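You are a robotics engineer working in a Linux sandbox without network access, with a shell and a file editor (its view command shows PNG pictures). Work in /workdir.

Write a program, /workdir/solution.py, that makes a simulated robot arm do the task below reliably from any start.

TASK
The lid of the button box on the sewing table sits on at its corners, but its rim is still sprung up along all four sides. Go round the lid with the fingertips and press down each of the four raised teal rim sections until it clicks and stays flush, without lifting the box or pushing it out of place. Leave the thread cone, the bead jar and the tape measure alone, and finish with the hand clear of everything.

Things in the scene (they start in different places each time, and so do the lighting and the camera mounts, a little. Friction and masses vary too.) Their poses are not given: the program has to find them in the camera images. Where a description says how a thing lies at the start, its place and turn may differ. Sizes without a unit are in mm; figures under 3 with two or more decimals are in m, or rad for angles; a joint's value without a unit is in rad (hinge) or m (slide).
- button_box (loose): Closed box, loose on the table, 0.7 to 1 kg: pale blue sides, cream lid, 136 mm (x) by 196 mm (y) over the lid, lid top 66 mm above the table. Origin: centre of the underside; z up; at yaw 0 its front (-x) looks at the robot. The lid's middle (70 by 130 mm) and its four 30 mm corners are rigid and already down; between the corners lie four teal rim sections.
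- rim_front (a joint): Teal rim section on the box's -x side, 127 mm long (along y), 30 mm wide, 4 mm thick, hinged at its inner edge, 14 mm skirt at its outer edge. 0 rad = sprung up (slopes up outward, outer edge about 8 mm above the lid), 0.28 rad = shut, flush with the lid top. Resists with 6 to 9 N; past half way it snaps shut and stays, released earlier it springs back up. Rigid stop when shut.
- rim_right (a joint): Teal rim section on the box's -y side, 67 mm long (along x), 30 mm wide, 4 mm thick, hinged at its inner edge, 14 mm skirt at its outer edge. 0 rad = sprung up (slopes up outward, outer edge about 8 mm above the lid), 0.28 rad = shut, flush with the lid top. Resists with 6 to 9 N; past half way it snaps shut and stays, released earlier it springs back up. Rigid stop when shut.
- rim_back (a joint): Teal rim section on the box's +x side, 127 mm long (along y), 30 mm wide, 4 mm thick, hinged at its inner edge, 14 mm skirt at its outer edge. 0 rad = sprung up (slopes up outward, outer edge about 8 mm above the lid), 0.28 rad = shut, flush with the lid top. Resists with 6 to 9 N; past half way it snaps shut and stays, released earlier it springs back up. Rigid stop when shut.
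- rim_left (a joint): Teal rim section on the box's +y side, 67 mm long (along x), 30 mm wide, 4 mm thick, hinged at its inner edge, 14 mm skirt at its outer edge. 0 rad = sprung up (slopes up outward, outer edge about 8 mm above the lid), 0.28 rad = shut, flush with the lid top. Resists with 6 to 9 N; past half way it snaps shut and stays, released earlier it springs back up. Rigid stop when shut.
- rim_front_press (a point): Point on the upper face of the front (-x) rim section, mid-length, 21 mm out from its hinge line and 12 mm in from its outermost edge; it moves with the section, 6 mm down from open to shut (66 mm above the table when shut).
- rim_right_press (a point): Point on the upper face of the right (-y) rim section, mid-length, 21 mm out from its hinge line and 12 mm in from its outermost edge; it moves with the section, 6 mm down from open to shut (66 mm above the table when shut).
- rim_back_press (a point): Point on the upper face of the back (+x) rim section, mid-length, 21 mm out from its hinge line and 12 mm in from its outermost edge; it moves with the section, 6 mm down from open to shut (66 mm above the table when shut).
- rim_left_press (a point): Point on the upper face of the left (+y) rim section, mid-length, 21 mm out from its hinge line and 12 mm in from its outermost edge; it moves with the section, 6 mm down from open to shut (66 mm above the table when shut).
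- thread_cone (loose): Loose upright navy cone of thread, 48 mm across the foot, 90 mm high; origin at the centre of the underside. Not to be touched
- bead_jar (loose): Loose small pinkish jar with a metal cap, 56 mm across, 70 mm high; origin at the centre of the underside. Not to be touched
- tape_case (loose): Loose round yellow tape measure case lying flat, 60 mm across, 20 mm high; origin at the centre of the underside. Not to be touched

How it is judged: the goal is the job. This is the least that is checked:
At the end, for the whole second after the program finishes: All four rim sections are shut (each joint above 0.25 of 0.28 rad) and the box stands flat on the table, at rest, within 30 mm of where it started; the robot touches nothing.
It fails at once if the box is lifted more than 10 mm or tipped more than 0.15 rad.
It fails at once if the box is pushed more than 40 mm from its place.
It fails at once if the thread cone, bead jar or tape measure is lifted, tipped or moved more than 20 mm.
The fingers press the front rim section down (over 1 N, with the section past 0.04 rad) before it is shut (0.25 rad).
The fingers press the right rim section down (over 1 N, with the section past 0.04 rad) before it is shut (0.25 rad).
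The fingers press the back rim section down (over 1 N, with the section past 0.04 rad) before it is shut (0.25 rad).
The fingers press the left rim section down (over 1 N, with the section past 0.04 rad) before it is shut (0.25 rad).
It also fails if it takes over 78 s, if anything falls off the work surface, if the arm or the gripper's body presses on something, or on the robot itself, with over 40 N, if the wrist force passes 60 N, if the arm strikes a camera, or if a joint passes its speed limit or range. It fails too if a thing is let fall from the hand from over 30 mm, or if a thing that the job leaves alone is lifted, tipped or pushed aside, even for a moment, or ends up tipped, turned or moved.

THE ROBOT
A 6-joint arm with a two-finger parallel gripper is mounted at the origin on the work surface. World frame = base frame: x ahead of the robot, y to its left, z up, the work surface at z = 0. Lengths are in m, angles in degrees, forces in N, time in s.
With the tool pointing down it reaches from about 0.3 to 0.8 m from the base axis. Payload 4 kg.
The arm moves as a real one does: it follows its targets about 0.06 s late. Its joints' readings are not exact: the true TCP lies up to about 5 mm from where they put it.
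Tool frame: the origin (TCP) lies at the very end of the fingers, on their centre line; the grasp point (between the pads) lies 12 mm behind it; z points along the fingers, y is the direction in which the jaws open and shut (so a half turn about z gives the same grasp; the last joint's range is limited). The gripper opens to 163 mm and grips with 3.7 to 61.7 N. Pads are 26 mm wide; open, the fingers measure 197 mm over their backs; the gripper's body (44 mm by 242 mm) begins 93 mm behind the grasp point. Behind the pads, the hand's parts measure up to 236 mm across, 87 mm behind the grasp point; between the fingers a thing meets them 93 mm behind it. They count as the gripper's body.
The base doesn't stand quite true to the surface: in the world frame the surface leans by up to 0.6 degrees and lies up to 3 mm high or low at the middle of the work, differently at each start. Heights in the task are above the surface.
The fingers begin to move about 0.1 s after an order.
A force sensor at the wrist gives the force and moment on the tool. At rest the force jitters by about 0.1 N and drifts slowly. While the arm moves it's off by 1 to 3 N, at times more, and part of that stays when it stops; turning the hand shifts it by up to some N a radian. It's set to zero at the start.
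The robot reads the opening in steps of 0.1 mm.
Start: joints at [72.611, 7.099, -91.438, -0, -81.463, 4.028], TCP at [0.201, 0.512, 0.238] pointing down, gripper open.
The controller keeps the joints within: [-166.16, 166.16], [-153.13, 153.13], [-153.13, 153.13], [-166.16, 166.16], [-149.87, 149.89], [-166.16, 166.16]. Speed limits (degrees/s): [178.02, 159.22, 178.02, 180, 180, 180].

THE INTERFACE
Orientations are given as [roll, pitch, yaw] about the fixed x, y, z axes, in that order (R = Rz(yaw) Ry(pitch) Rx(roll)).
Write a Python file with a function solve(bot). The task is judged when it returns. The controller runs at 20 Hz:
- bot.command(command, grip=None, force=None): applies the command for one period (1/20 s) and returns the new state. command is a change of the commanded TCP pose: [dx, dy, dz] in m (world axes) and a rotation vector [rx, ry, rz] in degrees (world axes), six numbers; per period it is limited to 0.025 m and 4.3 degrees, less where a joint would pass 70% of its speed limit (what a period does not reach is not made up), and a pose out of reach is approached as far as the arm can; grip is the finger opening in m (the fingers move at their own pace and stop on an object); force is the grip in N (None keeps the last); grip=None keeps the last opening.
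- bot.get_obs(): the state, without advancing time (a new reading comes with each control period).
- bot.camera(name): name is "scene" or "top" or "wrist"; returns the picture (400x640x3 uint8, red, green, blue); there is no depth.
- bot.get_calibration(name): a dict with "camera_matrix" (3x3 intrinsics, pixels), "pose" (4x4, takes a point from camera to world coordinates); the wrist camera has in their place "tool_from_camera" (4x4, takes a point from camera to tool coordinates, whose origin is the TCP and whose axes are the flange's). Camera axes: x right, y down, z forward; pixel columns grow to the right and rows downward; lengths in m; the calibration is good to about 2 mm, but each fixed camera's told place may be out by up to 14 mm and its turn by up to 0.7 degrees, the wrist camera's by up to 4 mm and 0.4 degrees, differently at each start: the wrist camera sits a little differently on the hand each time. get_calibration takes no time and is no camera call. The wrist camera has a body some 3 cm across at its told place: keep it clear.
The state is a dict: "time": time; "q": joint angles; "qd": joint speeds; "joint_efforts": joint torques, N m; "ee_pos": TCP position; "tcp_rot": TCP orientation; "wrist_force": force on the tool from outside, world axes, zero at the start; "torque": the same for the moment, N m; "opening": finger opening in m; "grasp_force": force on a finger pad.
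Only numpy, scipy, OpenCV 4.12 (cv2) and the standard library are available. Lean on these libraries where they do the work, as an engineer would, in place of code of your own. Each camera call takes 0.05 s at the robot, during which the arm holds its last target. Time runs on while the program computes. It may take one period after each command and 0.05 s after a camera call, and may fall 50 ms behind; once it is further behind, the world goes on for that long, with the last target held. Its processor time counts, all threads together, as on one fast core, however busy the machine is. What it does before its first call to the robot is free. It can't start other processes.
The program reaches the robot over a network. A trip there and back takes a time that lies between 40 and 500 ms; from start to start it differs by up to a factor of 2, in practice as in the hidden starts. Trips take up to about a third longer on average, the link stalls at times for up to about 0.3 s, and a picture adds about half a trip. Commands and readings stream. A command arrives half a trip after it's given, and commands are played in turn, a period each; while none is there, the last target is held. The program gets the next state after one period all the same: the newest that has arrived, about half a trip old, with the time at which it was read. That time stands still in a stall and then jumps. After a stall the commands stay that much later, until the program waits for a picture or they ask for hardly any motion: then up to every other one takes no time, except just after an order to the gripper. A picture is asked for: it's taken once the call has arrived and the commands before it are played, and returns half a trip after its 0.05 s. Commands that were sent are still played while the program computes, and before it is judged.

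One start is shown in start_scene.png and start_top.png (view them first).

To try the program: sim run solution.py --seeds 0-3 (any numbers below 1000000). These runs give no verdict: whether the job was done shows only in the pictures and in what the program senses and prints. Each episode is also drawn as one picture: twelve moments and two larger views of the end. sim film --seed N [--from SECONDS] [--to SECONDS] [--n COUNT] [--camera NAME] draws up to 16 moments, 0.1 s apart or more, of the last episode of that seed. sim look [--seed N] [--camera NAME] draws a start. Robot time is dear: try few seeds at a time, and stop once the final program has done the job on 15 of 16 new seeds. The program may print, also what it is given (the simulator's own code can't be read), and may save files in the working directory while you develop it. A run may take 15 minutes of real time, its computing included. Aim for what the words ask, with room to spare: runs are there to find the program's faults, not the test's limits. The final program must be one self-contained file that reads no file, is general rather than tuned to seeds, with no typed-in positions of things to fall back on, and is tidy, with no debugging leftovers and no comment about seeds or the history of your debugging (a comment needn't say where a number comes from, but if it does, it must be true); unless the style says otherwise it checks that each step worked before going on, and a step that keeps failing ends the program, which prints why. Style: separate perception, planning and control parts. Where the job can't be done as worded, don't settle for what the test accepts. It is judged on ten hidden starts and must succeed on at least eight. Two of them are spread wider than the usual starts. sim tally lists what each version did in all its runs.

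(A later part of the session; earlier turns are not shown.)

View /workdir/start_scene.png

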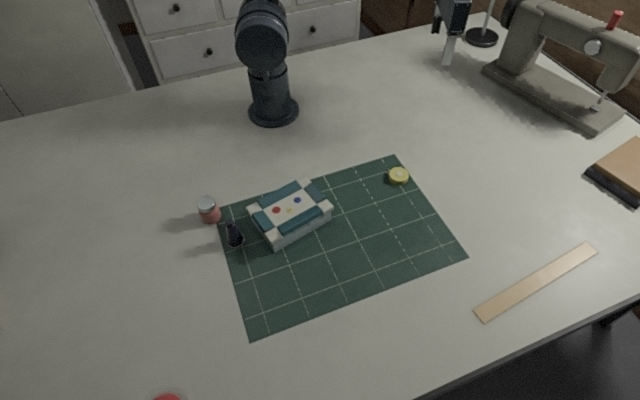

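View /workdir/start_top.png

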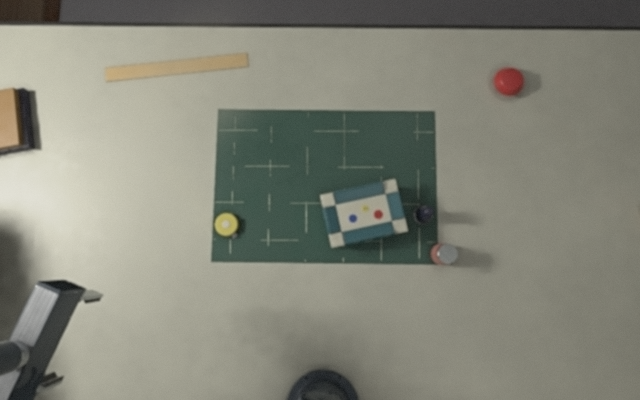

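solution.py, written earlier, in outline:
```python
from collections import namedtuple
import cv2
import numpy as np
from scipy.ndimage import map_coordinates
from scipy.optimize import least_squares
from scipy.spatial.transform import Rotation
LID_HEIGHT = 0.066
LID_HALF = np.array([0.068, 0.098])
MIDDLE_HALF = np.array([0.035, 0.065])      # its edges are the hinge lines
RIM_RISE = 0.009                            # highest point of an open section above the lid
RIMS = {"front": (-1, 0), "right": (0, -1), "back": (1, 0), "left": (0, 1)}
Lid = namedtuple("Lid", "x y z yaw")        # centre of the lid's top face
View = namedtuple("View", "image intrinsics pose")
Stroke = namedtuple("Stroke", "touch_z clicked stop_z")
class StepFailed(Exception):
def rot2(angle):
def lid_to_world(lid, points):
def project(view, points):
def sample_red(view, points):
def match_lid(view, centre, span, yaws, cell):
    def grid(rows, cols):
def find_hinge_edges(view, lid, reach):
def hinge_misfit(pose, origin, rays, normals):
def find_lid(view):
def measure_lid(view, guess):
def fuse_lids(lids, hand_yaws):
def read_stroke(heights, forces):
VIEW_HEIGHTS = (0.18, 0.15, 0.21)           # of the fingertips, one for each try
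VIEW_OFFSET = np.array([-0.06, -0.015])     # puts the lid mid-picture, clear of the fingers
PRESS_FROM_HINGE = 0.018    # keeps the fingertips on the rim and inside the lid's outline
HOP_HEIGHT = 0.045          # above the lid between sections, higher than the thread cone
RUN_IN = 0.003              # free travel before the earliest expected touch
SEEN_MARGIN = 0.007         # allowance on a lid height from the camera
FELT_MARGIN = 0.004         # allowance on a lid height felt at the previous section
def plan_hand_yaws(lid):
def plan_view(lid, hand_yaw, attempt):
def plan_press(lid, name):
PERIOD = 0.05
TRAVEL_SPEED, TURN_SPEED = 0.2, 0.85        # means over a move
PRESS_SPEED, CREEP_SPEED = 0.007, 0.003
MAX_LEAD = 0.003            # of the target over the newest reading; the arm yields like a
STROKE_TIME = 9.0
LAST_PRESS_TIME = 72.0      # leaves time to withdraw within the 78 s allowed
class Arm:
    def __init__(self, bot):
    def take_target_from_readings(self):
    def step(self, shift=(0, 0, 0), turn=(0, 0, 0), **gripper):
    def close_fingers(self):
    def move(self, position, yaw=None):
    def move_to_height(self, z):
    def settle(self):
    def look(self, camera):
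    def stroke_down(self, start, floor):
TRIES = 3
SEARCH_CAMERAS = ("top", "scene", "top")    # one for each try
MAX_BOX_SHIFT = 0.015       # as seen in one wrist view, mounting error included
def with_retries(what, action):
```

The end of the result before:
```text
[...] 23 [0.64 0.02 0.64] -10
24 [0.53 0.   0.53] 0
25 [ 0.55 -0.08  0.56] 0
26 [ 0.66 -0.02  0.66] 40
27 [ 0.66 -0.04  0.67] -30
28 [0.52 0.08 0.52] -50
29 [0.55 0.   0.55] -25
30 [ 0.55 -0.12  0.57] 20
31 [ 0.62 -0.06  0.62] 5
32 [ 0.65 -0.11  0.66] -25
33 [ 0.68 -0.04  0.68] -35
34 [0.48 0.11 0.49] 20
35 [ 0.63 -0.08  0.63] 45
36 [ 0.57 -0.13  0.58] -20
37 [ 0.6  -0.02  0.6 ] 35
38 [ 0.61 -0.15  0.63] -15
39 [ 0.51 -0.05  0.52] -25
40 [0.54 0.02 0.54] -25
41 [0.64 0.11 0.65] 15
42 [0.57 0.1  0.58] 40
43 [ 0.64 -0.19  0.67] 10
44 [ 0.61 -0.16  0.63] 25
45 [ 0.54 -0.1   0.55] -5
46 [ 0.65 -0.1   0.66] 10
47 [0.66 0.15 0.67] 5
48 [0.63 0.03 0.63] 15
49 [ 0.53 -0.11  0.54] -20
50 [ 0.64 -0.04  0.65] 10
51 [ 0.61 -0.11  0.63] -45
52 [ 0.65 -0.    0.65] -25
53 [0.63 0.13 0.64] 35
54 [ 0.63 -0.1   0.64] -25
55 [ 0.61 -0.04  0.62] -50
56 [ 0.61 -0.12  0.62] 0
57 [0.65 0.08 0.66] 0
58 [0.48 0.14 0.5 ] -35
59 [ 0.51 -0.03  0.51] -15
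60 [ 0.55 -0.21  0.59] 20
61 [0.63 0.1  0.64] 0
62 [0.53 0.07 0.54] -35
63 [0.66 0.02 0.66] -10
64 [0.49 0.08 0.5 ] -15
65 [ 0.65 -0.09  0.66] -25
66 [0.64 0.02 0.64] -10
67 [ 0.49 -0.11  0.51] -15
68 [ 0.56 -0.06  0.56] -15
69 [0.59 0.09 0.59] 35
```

```bash
cd /workdir; sim run solution.py --seeds 100-103 | tee r1.txt
cat > ends.py <<'E'
import sys,re,cv2,numpy as np
I=[]
for f in sys.argv[1:]:
  for s,p in re.findall(r'seed (\d+) drawn, picture: (\S+)',open(f).read()):
    a=cv2.imread(p);t=np.vstack([a[:225,:300],a[450:675,900:]]);b=np.hstack([t,a[675:1125,:600]]);cv2.putText(b,s,(800,30),0,1,(0,0,255),2);I.append(b)
cv2.imwrite('m.png',np.vstack([np.hstack(I[i:i+2]) for i in range(0,len(I),2)]))
E
python3 ends.py r1.txt
```

View /workdir/m.png

```text
seed 100: ran (40.55 s, 0.43 s of it while the program computed)
  peaks (forces smoothed over 0.04 s; joint_speed as a share of its limit): {'wrist_N': 9.01, 'joint_speed': 0.41}
  printed:
    front section is flush and stays down
    right section is flush and stays down
    back section is flush and stays down
    left section is flush and stays down
    done: lid shut, hand clear, box seen 1 mm from where it was
seed 101: ran (42.51 s, 0.43 s of it while the program computed)
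  peaks (forces smoothed over 0.04 s; joint_speed as a share of its limit): {'wrist_N': 9.86, 'joint_speed': 0.44}
  printed:
    front section is flush and stays down
    right section is flush and stays down
    back section is flush and stays down
    left section is flush and stays down
    done: lid shut, hand clear, box seen 1 mm from where it was
seed 102: ran (41.2 s, 0.54 s of it while the program computed)
  peaks (forces smoothed over 0.04 s; joint_speed as a share of its limit): {'wrist_N': 12.03, 'joint_speed': 0.46}
  printed:
    front section is flush and stays down
    right section is flush and stays down
    back section is flush and stays down
    left section is flush and stays down
    done: lid shut, hand clear, box seen 4 mm from where it was
seed 103: ran (41.23 s, 0.42 s of it while the program computed)
  peaks (forces smoothed over 0.04 s; joint_speed as a share of its limit): {'wrist_N': 14.34, 'joint_speed': 0.44}
  printed:
    front section is flush and stays down
    right section is flush and stays down
    back section is flush and stays down
    left section is flush and stays down
    done: lid shut, hand clear, box seen 1 mm from where it was
seed 100 drawn, picture: /workdir/pics/film_12_100.png
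seed 101 drawn, picture: /workdir/pics/film_12_101.png
seed 102 drawn, picture: /workdir/pics/film_12_102.png
seed 103 drawn, picture: /workdir/pics/film_12_103.png
4 run
```

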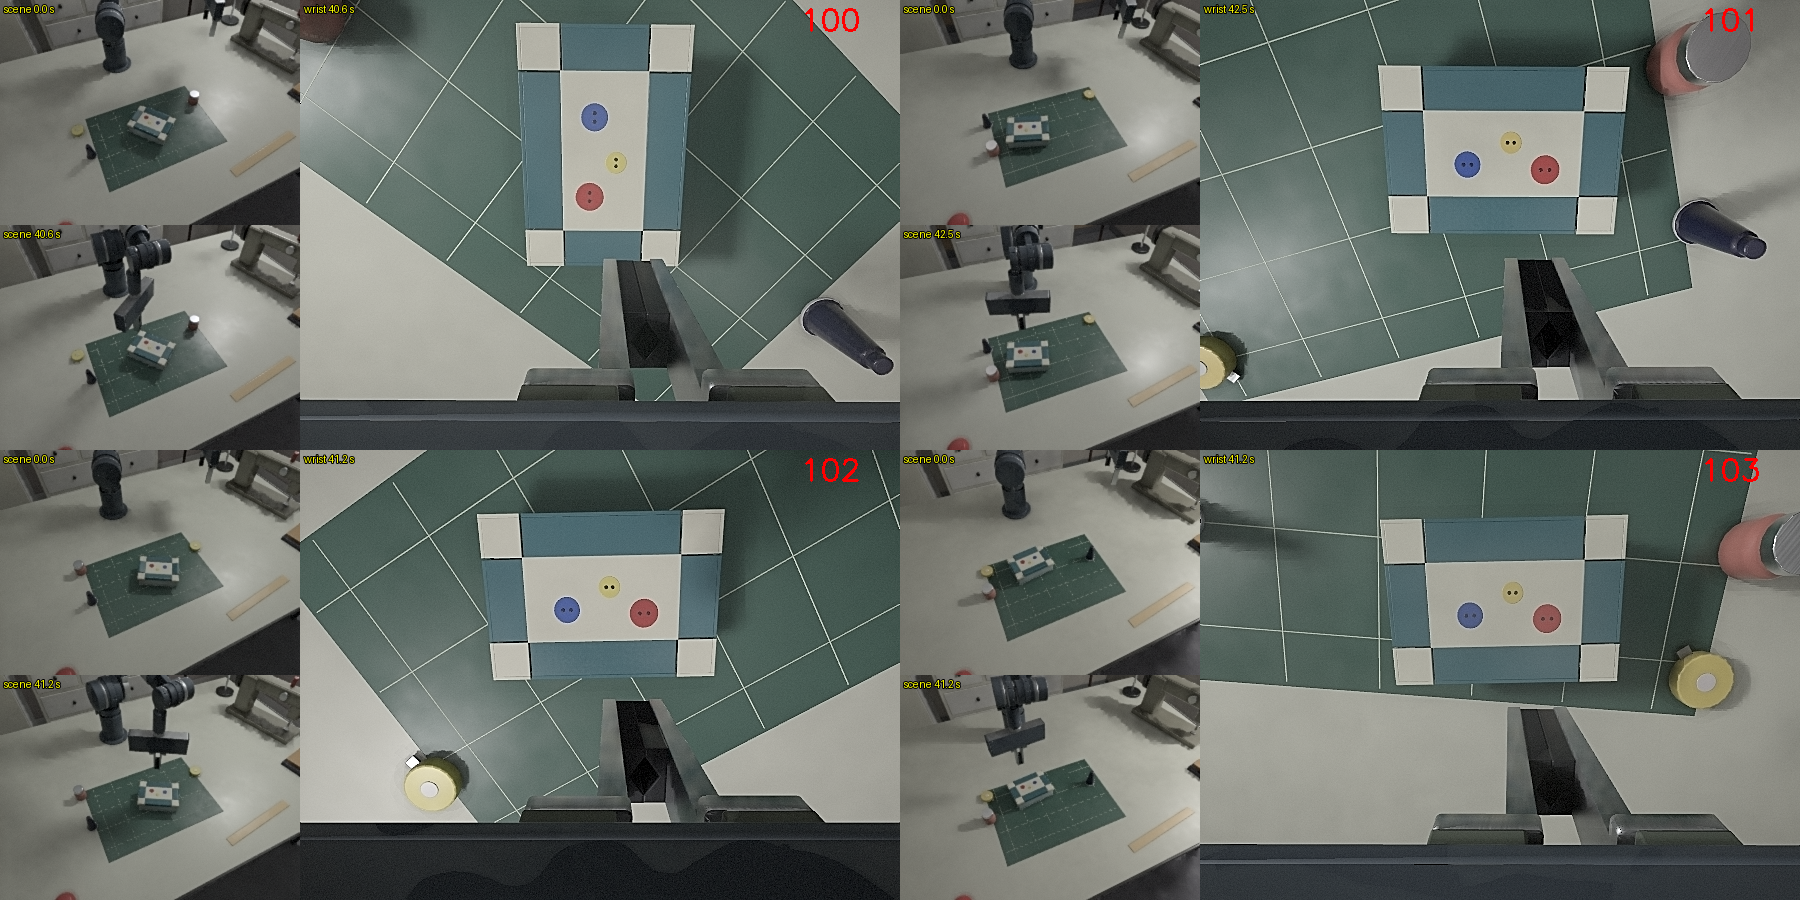

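```bash
cd /workdir; sim run solution.py --seeds 21,22,26,33,43,47 > r2.txt; grep -v -e 'flush and' -e drawn r2.txt; python3 ends.py r2.txt
```

View /workdir/m.png

```text
seed 21: ran (43.91 s, 0.48 s of it while the program computed)
  peaks (forces smoothed over 0.04 s; joint_speed as a share of its limit): {'wrist_N': 9.98, 'joint_speed': 0.42}
  printed:
    done: lid shut, hand clear, box seen 3 mm from where it was
seed 22: ran (43.43 s, 0.47 s of it while the program computed)
  peaks (forces smoothed over 0.04 s; joint_speed as a share of its limit): {'wrist_N': 9.2, 'joint_speed': 0.43}
  printed:
    done: lid shut, hand clear, box seen 1 mm from where it was
seed 26: ran (40.9 s, 0.53 s of it while the program computed)
  peaks (forces smoothed over 0.04 s; joint_speed as a share of its limit): {'wrist_N': 8.5, 'joint_speed': 0.41}
  printed:
    done: lid shut, hand clear, box seen 3 mm from where it was
seed 33: ran (42.45 s, 0.53 s of it while the program computed)
  peaks (forces smoothed over 0.04 s; joint_speed as a share of its limit): {'wrist_N': 7.29, 'joint_speed': 0.46}
  printed:
    done: lid shut, hand clear, box seen 6 mm from where it was
seed 43: ran (43.81 s, 0.49 s of it while the program computed)
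  peaks (forces smoothed over 0.04 s; joint_speed as a share of its limit): {'wrist_N': 10.04, 'joint_speed': 0.42}
  printed:
    done: lid shut, hand clear, box seen 5 mm from where it was
seed 47: ran (41.29 s, 0.37 s of it while the program computed)
  peaks (forces smoothed over 0.04 s; joint_speed as a share of its limit): {'wrist_N': 8.56, 'joint_speed': 0.44}
  printed:
    done: lid shut, hand clear, box seen 3 mm from where it was
6 run
```

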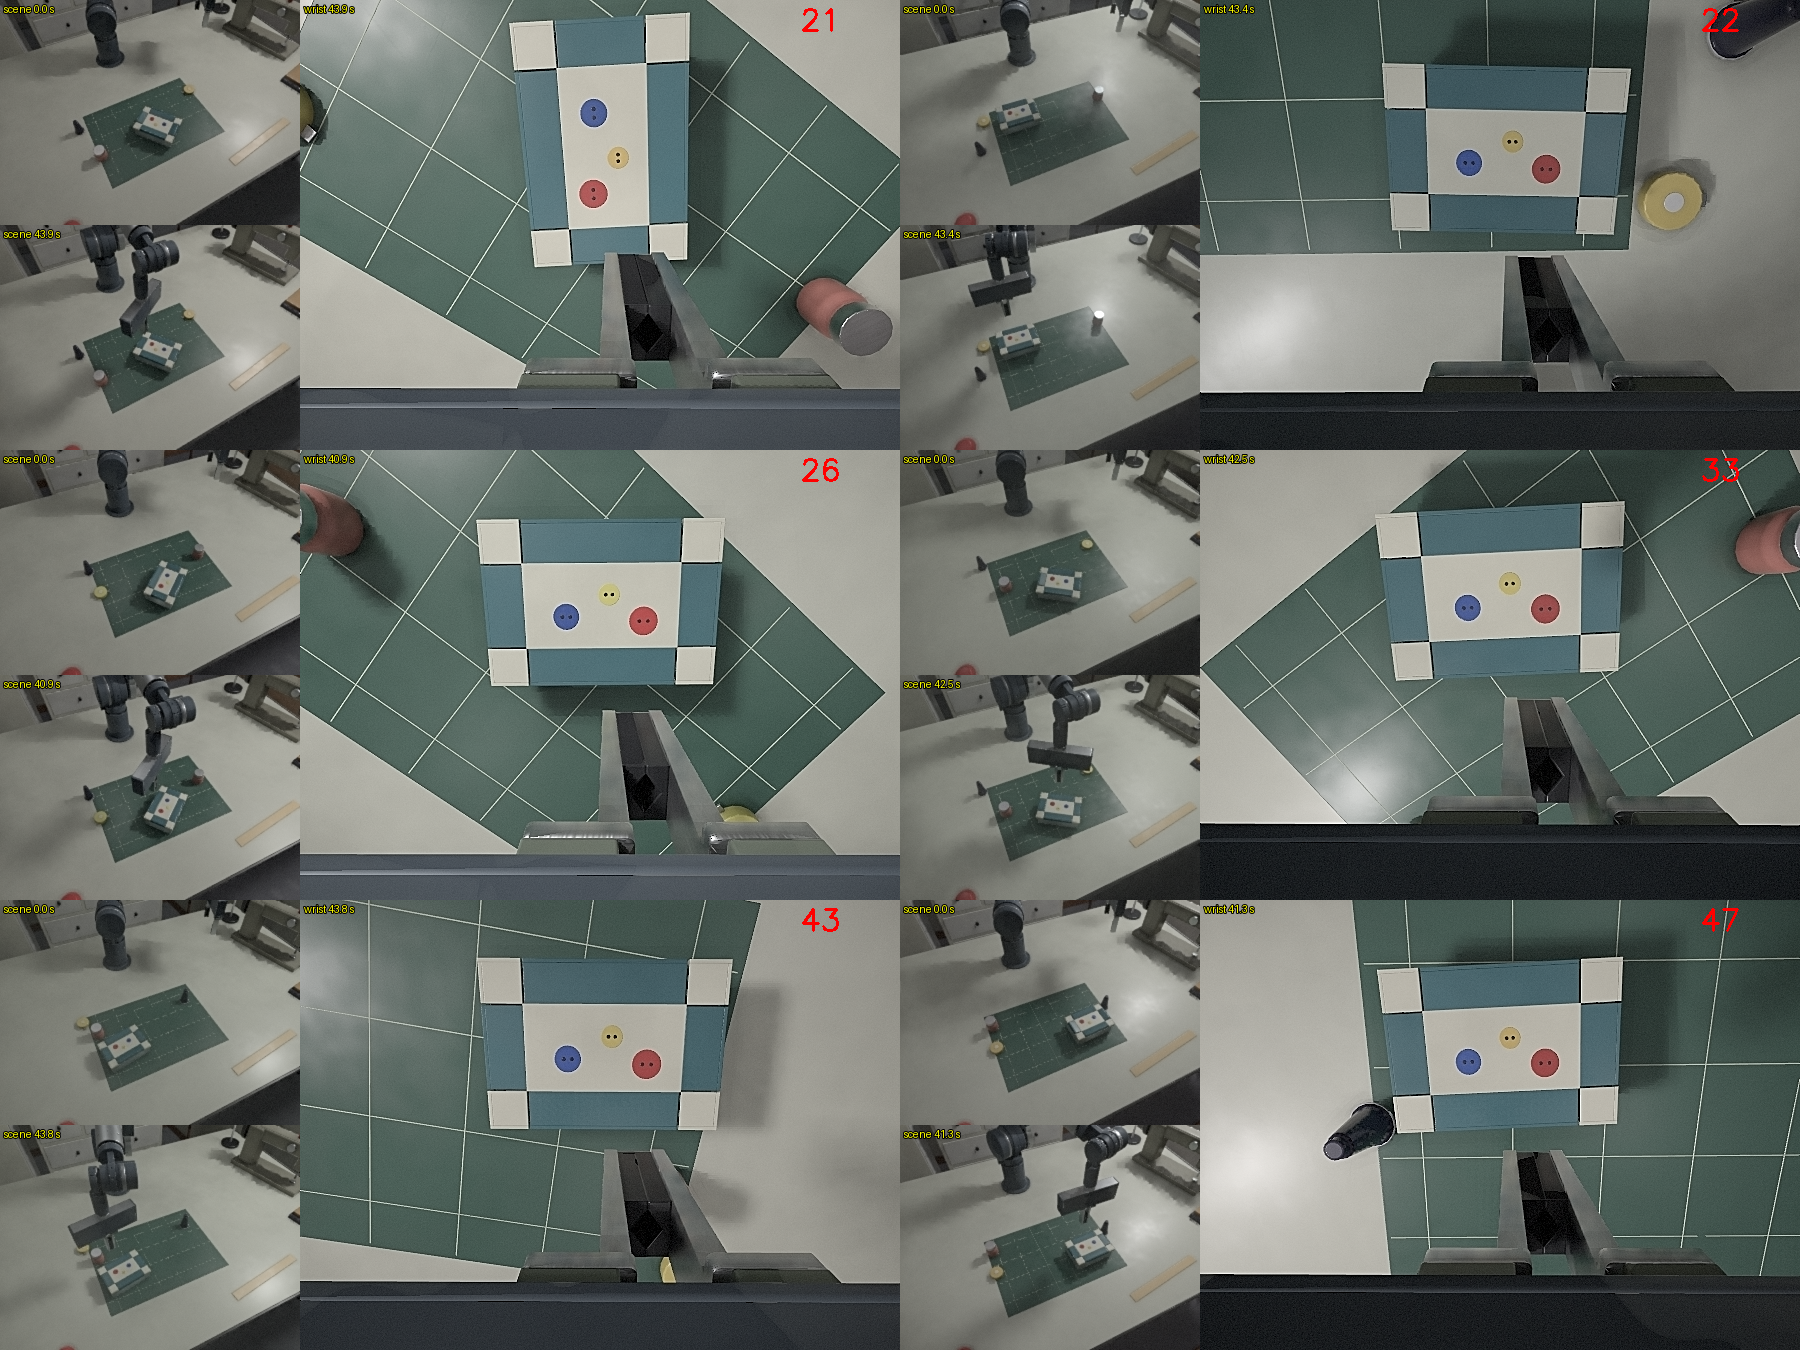

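```bash
cd /workdir; sim run solution.py --seeds 104-109 > r3.txt; grep -v -e 'flush and' -e drawn r3.txt; python3 ends.py r3.txt; sim tally; sed -n '/- planning/,$p' solution.py
```

View /workdir/m.png

```text
seed 104: ran (40.53 s, 0.48 s of it while the program computed)
  peaks (forces smoothed over 0.04 s; joint_speed as a share of its limit): {'wrist_N': 9.92, 'joint_speed': 0.41}
  printed:
    done: lid shut, hand clear, box seen 1 mm from where it was
seed 105: ran (40.18 s, 0.51 s of it while the program computed)
  peaks (forces smoothed over 0.04 s; joint_speed as a share of its limit): {'wrist_N': 10.89, 'joint_speed': 0.45}
  printed:
    done: lid shut, hand clear, box seen 3 mm from where it was
seed 106: ran (40.65 s, 0.47 s of it while the program computed)
  peaks (forces smoothed over 0.04 s; joint_speed as a share of its limit): {'wrist_N': 10.98, 'joint_speed': 0.45}
  printed:
    done: lid shut, hand clear, box seen 2 mm from where it was
seed 107: ran (41.52 s, 0.53 s of it while the program computed)
  peaks (forces smoothed over 0.04 s; joint_speed as a share of its limit): {'wrist_N': 7.81, 'joint_speed': 0.42}
  printed:
    done: lid shut, hand clear, box seen 2 mm from where it was
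seed 108: ran (42.41 s, 0.38 s of it while the program computed)
  peaks (forces smoothed over 0.04 s; joint_speed as a share of its limit): {'wrist_N': 9.24, 'joint_speed': 0.44}
  printed:
    done: lid shut, hand clear, box seen 2 mm from where it was
seed 109: ran (41.67 s, 0.46 s of it while the program computed)
  peaks (forces smoothed over 0.04 s; joint_speed as a share of its limit): {'wrist_N': 15.19, 'joint_speed': 0.45}
  printed:
    done: lid shut, hand clear, box seen 5 mm from where it was
6 run
version 1, grab.py: 2 runs, on seeds 0-1; peak wrist force 0 N, highest fall 0 mm, largest shift of a thing to be left alone 0 mm
version 2, ex1.py: 1 runs, on seeds 13; peak wrist force 19 N, highest fall 0 mm, largest shift of a thing to be left alone 0 mm
version 3, dev.py: 3 runs, on seeds 1,3,6; peak wrist force 18 N, highest fall 0 mm, largest shift of a thing to be left alone 2 mm
version 4, dev.py: 2 runs, on seeds 1,12; peak wrist force 11 N, highest fall 0 mm, largest shift of a thing to be left alone 0 mm
version 5, solution.py as it stands: 16 runs, on seeds 21-22,26,33,43,47,100-109; peak wrist force 15 N, highest fall 0 mm, largest shift of a thing to be left alone 1 mm
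# -------------------------------------------------------------------- planning

VIEW_HEIGHTS = (0.18, 0.15, 0.21)           # of the fingertips, one for each try
VIEW_OFFSET = np.array([-0.06, -0.015])     # puts the lid mid-picture, clear of the fingers
PRESS_FROM_HINGE = 0.018    # keeps the fingertips on the rim and inside the lid's outline
HOP_HEIGHT = 0.045          # above the lid between sections, higher than the thread cone
RUN_IN = 0.003              # free travel before the earliest expected touch
SEEN_MARGIN = 0.007         # allowance on a lid height from the camera
FELT_MARGIN = 0.004         # allowance on a lid height felt at the previous section


def plan_hand_yaws(lid):
    """Two yaws square to the box, a quarter turn apart, within the last joint's range."""
    quarter = np.pi / 2
    bearing = np.arctan2(lid.y, lid.x)
    yaw = lid.yaw + quarter * np.round((bearing - lid.yaw) / quarter)
    return yaw + quarter, yaw


def plan_view(lid, hand_yaw, attempt):
    return np.r_[lid[:2] + rot2(hand_yaw) @ VIEW_OFFSET, VIEW_HEIGHTS[attempt]]


def plan_press(lid, name):
    """Where the fingertips stand when they hold the named section flush."""
    return lid_to_world(lid, np.array(RIMS[name]) * (MIDDLE_HALF + PRESS_FROM_HINGE))


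# --------------------------------------------------------------------- control

PERIOD = 0.05
TRAVEL_SPEED, TURN_SPEED = 0.2, 0.85        # means over a move
PRESS_SPEED, CREEP_SPEED = 0.007, 0.003
MAX_LEAD = 0.003            # of the target over the newest reading; the arm yields like a
                            # spring, so this bounds the force however late the readings are
STROKE_TIME = 9.0
LAST_PRESS_TIME = 72.0      # leaves time to withdraw within the 78 s allowed


class Arm:
    """Absolute moves, pictures and guarded strokes on top of the relative commands."""

    def __init__(self, bot):
        self.bot = bot
        self.state = bot.get_obs()
        self.take_target_from_readings()

    def take_target_from_readings(self):
        self.target = np.array(self.state["ee_pos"], float)
        self.rotation = Rotation.from_euler("xyz", self.state["tcp_rot"], degrees=True)

    def step(self, shift=(0, 0, 0), turn=(0, 0, 0), **gripper):
        self.state = self.bot.command(np.r_[shift, np.degrees(turn)], **gripper)
        self.target = self.target + shift
        self.rotation = Rotation.from_rotvec(turn) * self.rotation

    def close_fingers(self):
        self.step(grip=0.0, force=30.0)

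    def move(self, position, yaw=None):
        """Send a smooth straight move; does not wait for the arm to arrive."""
        shift, turn = position - self.target, np.zeros(3)
        if yaw is not None:
            turn = (Rotation.from_euler("xyz", [np.pi, 0, yaw]) * self.rotation.inv()).as_rotvec()
        length = np.linalg.norm(shift)
        duration = max(length / TRAVEL_SPEED, np.linalg.norm(turn) / TURN_SPEED,
                       2.6 * np.sqrt(length), 2 * PERIOD)
        phase = np.linspace(0, np.pi, int(np.ceil(duration / PERIOD)) + 1)
        for share in np.diff(-np.cos(phase) / 2):
            self.step(shift * share, turn * share)

    def move_to_height(self, z):
        self.move(np.r_[self.target[:2], z])

    def settle(self):
        """Wait until the readings show the arm at rest on target; return the upward force."""
        resting = {}
        for _ in range(round(4.0 / PERIOD)):
            self.step()
            state = self.state
            if (np.linalg.norm(state["ee_pos"] - self.target) < 0.006
                    and np.abs(state["qd"]).max() < 0.6):
                resting[state["time"]] = state["wrist_force"][2]
            else:
                resting = {}
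            if len(resting) >= 4:
                return np.median(list(resting.values()))
        missed = self.target
        self.take_target_from_readings()
        raise StepFailed(f"the arm did not come to rest at {missed.round(3)}")

    def look(self, camera):
        image = self.bot.camera(camera)
        self.state = self.bot.get_obs()
        calibration = self.bot.get_calibration(camera)
        if camera == "wrist":
            tool = np.eye(4)
            tool[:3, :3] = Rotation.from_euler(
                "xyz", self.state["tcp_rot"], degrees=True).as_matrix()
            tool[:3, 3] = self.state["ee_pos"]
            pose = tool @ np.array(calibration["tool_from_camera"])
        else:
            pose = np.array(calibration["pose"])
        return View(image, np.array(calibration["camera_matrix"]), pose)

    def stroke_down(self, start, floor):
        """Feel downward from start until something rigid is met or the floor is reached."""
        self.move_to_height(start)
        free_force = self.settle()
        heights, forces = [], []
        stroke = Stroke(None, False, None)
        deadline = min(self.state["time"] + STROKE_TIME, LAST_PRESS_TIME)
        while stroke.stop_z is None and self.state["ee_pos"][2] > floor:
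            last_time = self.state["time"]
            if last_time > deadline:
                raise StepFailed("the stroke ran out of time")
            near_stop = (stroke.touch_z is not None
                         and self.target[2] < stroke.touch_z - 0.7 * RIM_RISE)
            speed = CREEP_SPEED if near_stop else PRESS_SPEED
            room = self.target[2] - (self.state["ee_pos"][2] - MAX_LEAD)
            self.step((0, 0, -np.clip(room, 0, speed * PERIOD)))
            if self.state["time"] > last_time:
                heights.append(self.state["ee_pos"][2])
                forces.append(self.state["wrist_force"][2] - free_force)
                stroke = read_stroke(heights, forces)
        return stroke


# --------------------------------------------------------------------- the job

TRIES = 3
SEARCH_CAMERAS = ("top", "scene", "top")    # one for each try
MAX_BOX_SHIFT = 0.015       # as seen in one wrist view, mounting error included


def with_retries(what, action):
    """Return action(attempt), trying again when it fails."""
    for attempt in range(TRIES):
        try:
            return action(attempt)
        except StepFailed as failure:
            reason = str(failure)
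            print(f"{what}, try {attempt + 1}: {reason}")
    raise StepFailed(f"{what} failed {TRIES} times: {reason}")


def inspect_lid(arm, guess, hand_yaw, attempt):
    arm.move(plan_view(guess, hand_yaw, attempt), hand_yaw)
    arm.settle()
    return measure_lid(arm.look("wrist"), guess)


def locate_lid(arm, rough, hand_yaws, attempt):
    return fuse_lids([inspect_lid(arm, rough, yaw, attempt) for yaw in hand_yaws], hand_yaws)


def ensure_fingers_closed(arm):
    for _ in range(round(2.0 / PERIOD)):
        if arm.state["opening"] < 0.003:
            return
        arm.close_fingers()
    raise StepFailed("the fingers do not close")


def press_rim(arm, point, margin):
    """Press one section, check that it stays shut, and return the height of its top."""
    if arm.state["time"] > LAST_PRESS_TIME - 4.0:
        raise StepFailed("out of time")
    arm.move(point + [0, 0, HOP_HEIGHT])
    try:
        press = arm.stroke_down(point[2] + RIM_RISE + margin + RUN_IN, point[2] - margin)
        if press.stop_z is None:
            raise StepFailed("no rigid stop was felt")
        if press.stop_z > point[2] + (margin if press.clicked else FELT_MARGIN):
            raise StepFailed("the fingers were stopped above the lid's top")
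        check = arm.stroke_down(press.stop_z + RIM_RISE + RUN_IN, press.stop_z + 0.6 * RIM_RISE)
        if check.touch_z is not None:
            raise StepFailed("the section sprang back up")
        return press.stop_z
    finally:
        arm.move_to_height(point[2] + HOP_HEIGHT)


def shut_rims(arm, lid):
    margin = SEEN_MARGIN
    for name in RIMS:
        point = plan_press(lid, name)
        flush_z = with_retries(f"pressing the {name} section",
                               lambda n: press_rim(arm, point, margin + 0.002 * n))
        print(f"{name} section is flush and stays down")
        lid, margin = lid._replace(z=flush_z), FELT_MARGIN


def do_job(arm):
    arm.close_fingers()
    rough = with_retries("finding the box", lambda n: find_lid(arm.look(SEARCH_CAMERAS[n])))
    yaws = plan_hand_yaws(rough)
    lid = with_retries("measuring the lid", lambda n: locate_lid(arm, rough, yaws, n))
    ensure_fingers_closed(arm)
    shut_rims(arm, lid)
    after = with_retries("checking the box", lambda n: inspect_lid(arm, lid, yaws[-1], n))
    shift = np.hypot(after.x - lid.x, after.y - lid.y)
    if shift > MAX_BOX_SHIFT:
        raise StepFailed(f"the box has moved by {shift * 1e3:.0f} mm")
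    print(f"done: lid shut, hand clear, box seen {shift * 1e3:.0f} mm from where it was")


def solve(bot):
    arm = Arm(bot)
    try:
        do_job(arm)
    except StepFailed as failure:
        print(f"stopped: {failure}")
        arm.move_to_height(max(arm.target[2], VIEW_HEIGHTS[0]))
```

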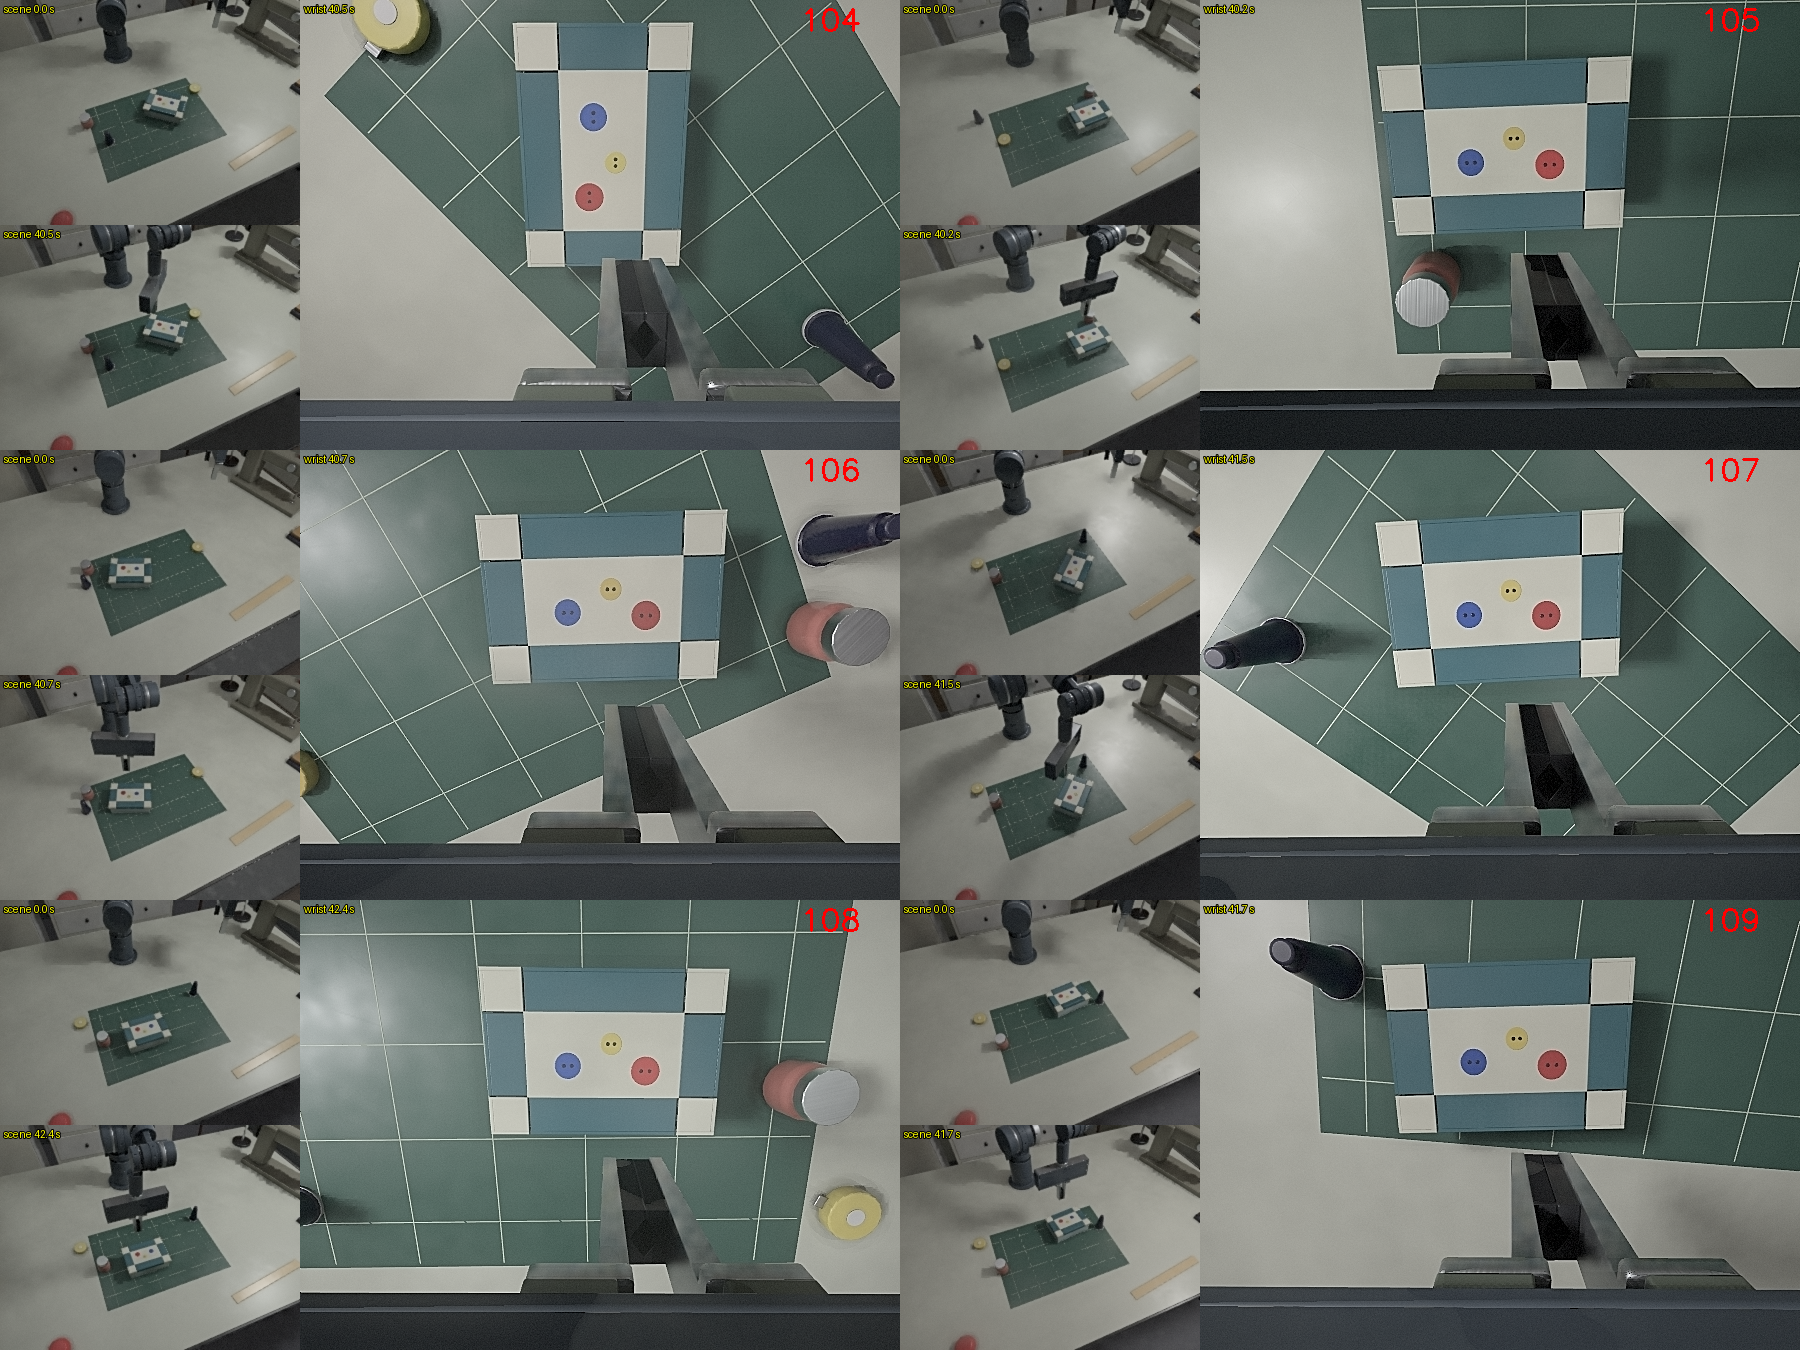

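```bash
cd /workdir; sim film --seed 3 --from 17 --to 23 --n 6 --camera wrist; python3 - <<'E'
from solution import *
import pickle,glob
rows=[]
for f in sorted(glob.glob('old/log_*')):
    V=pickle.load(open(f,'rb'))['v'][-2:];row=[]
    for dz in (0.004,-0.046,-0.066):
        P=[]
        for v,l in V:
            v=View(*v);l=Lid(*l);l=l._replace(z=l.z+dz)
            g=np.stack(np.meshgrid(np.arange(.12,-.2,-.001),np.arange(.42,-.3,-.001),indexing='ij'),-1)
            P.append(cv2.remap(cv2.cvtColor(v.image,cv2.COLOR_RGB2GRAY),project(v,lid_to_world(l,g)).astype(np.float32),None,1))
        row.append(np.dstack([P[0],P[0],P[1]]))
    rows.append(np.vstack(row))
cv2.imwrite('m.png',np.hstack(rows))
E
cp $(ls -t pics/*.png | head -1) f.png
```

View /workdir/f.png

View /workdir/m.png

```text
picture: /workdir/pics/part_0_3.png
```

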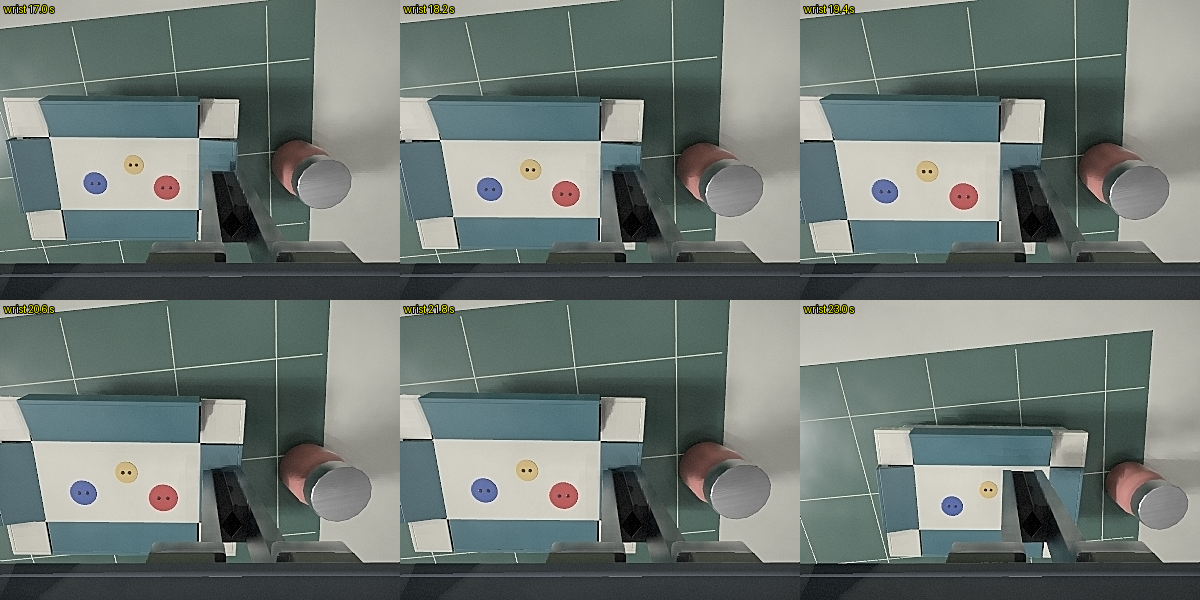

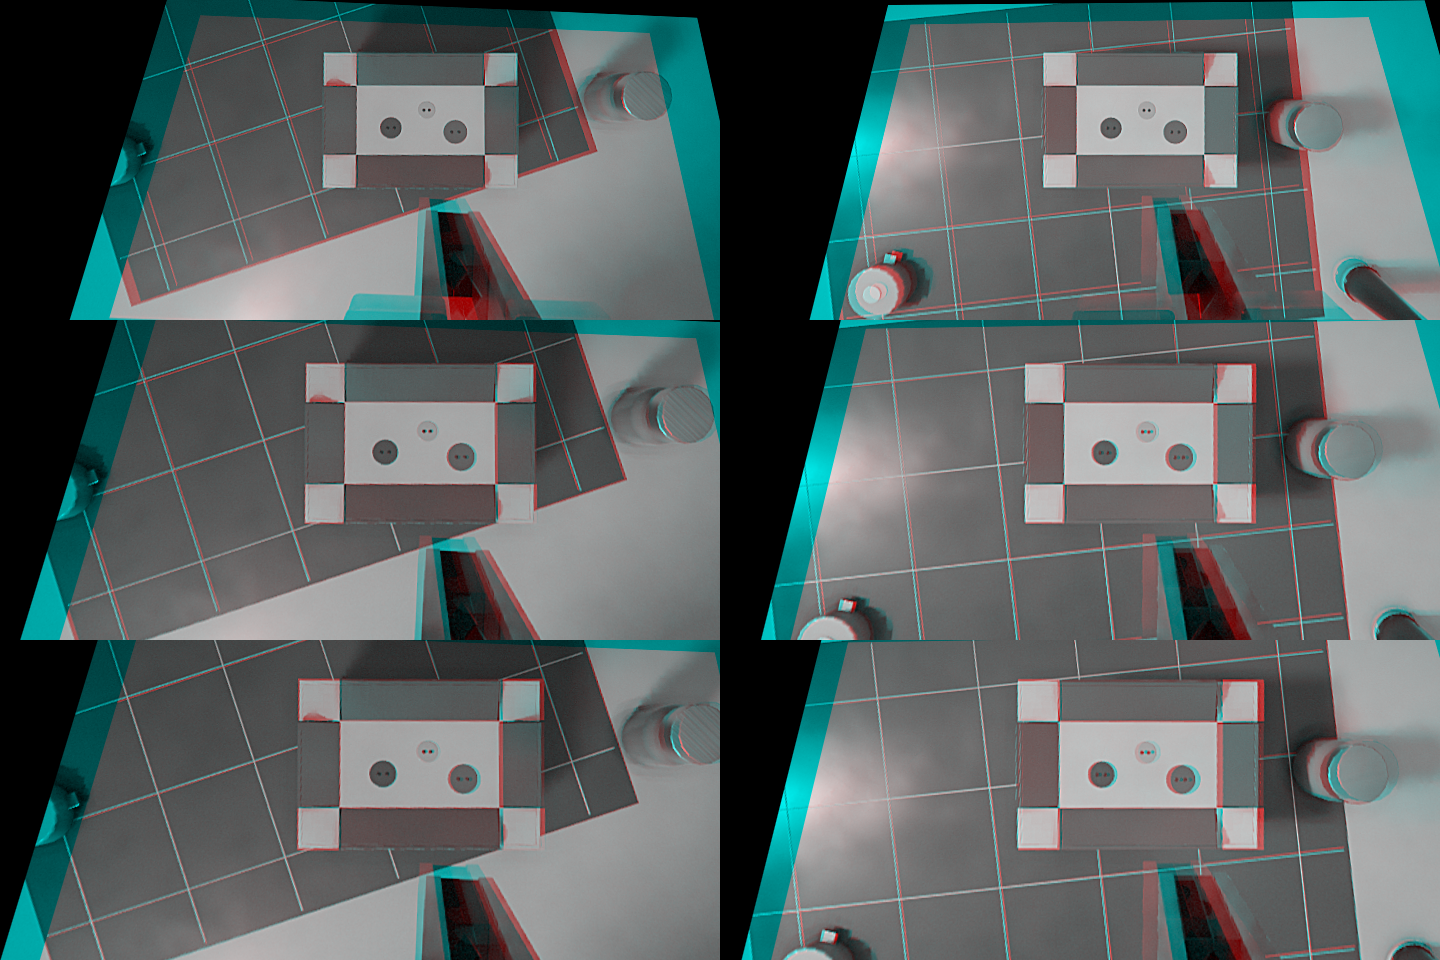

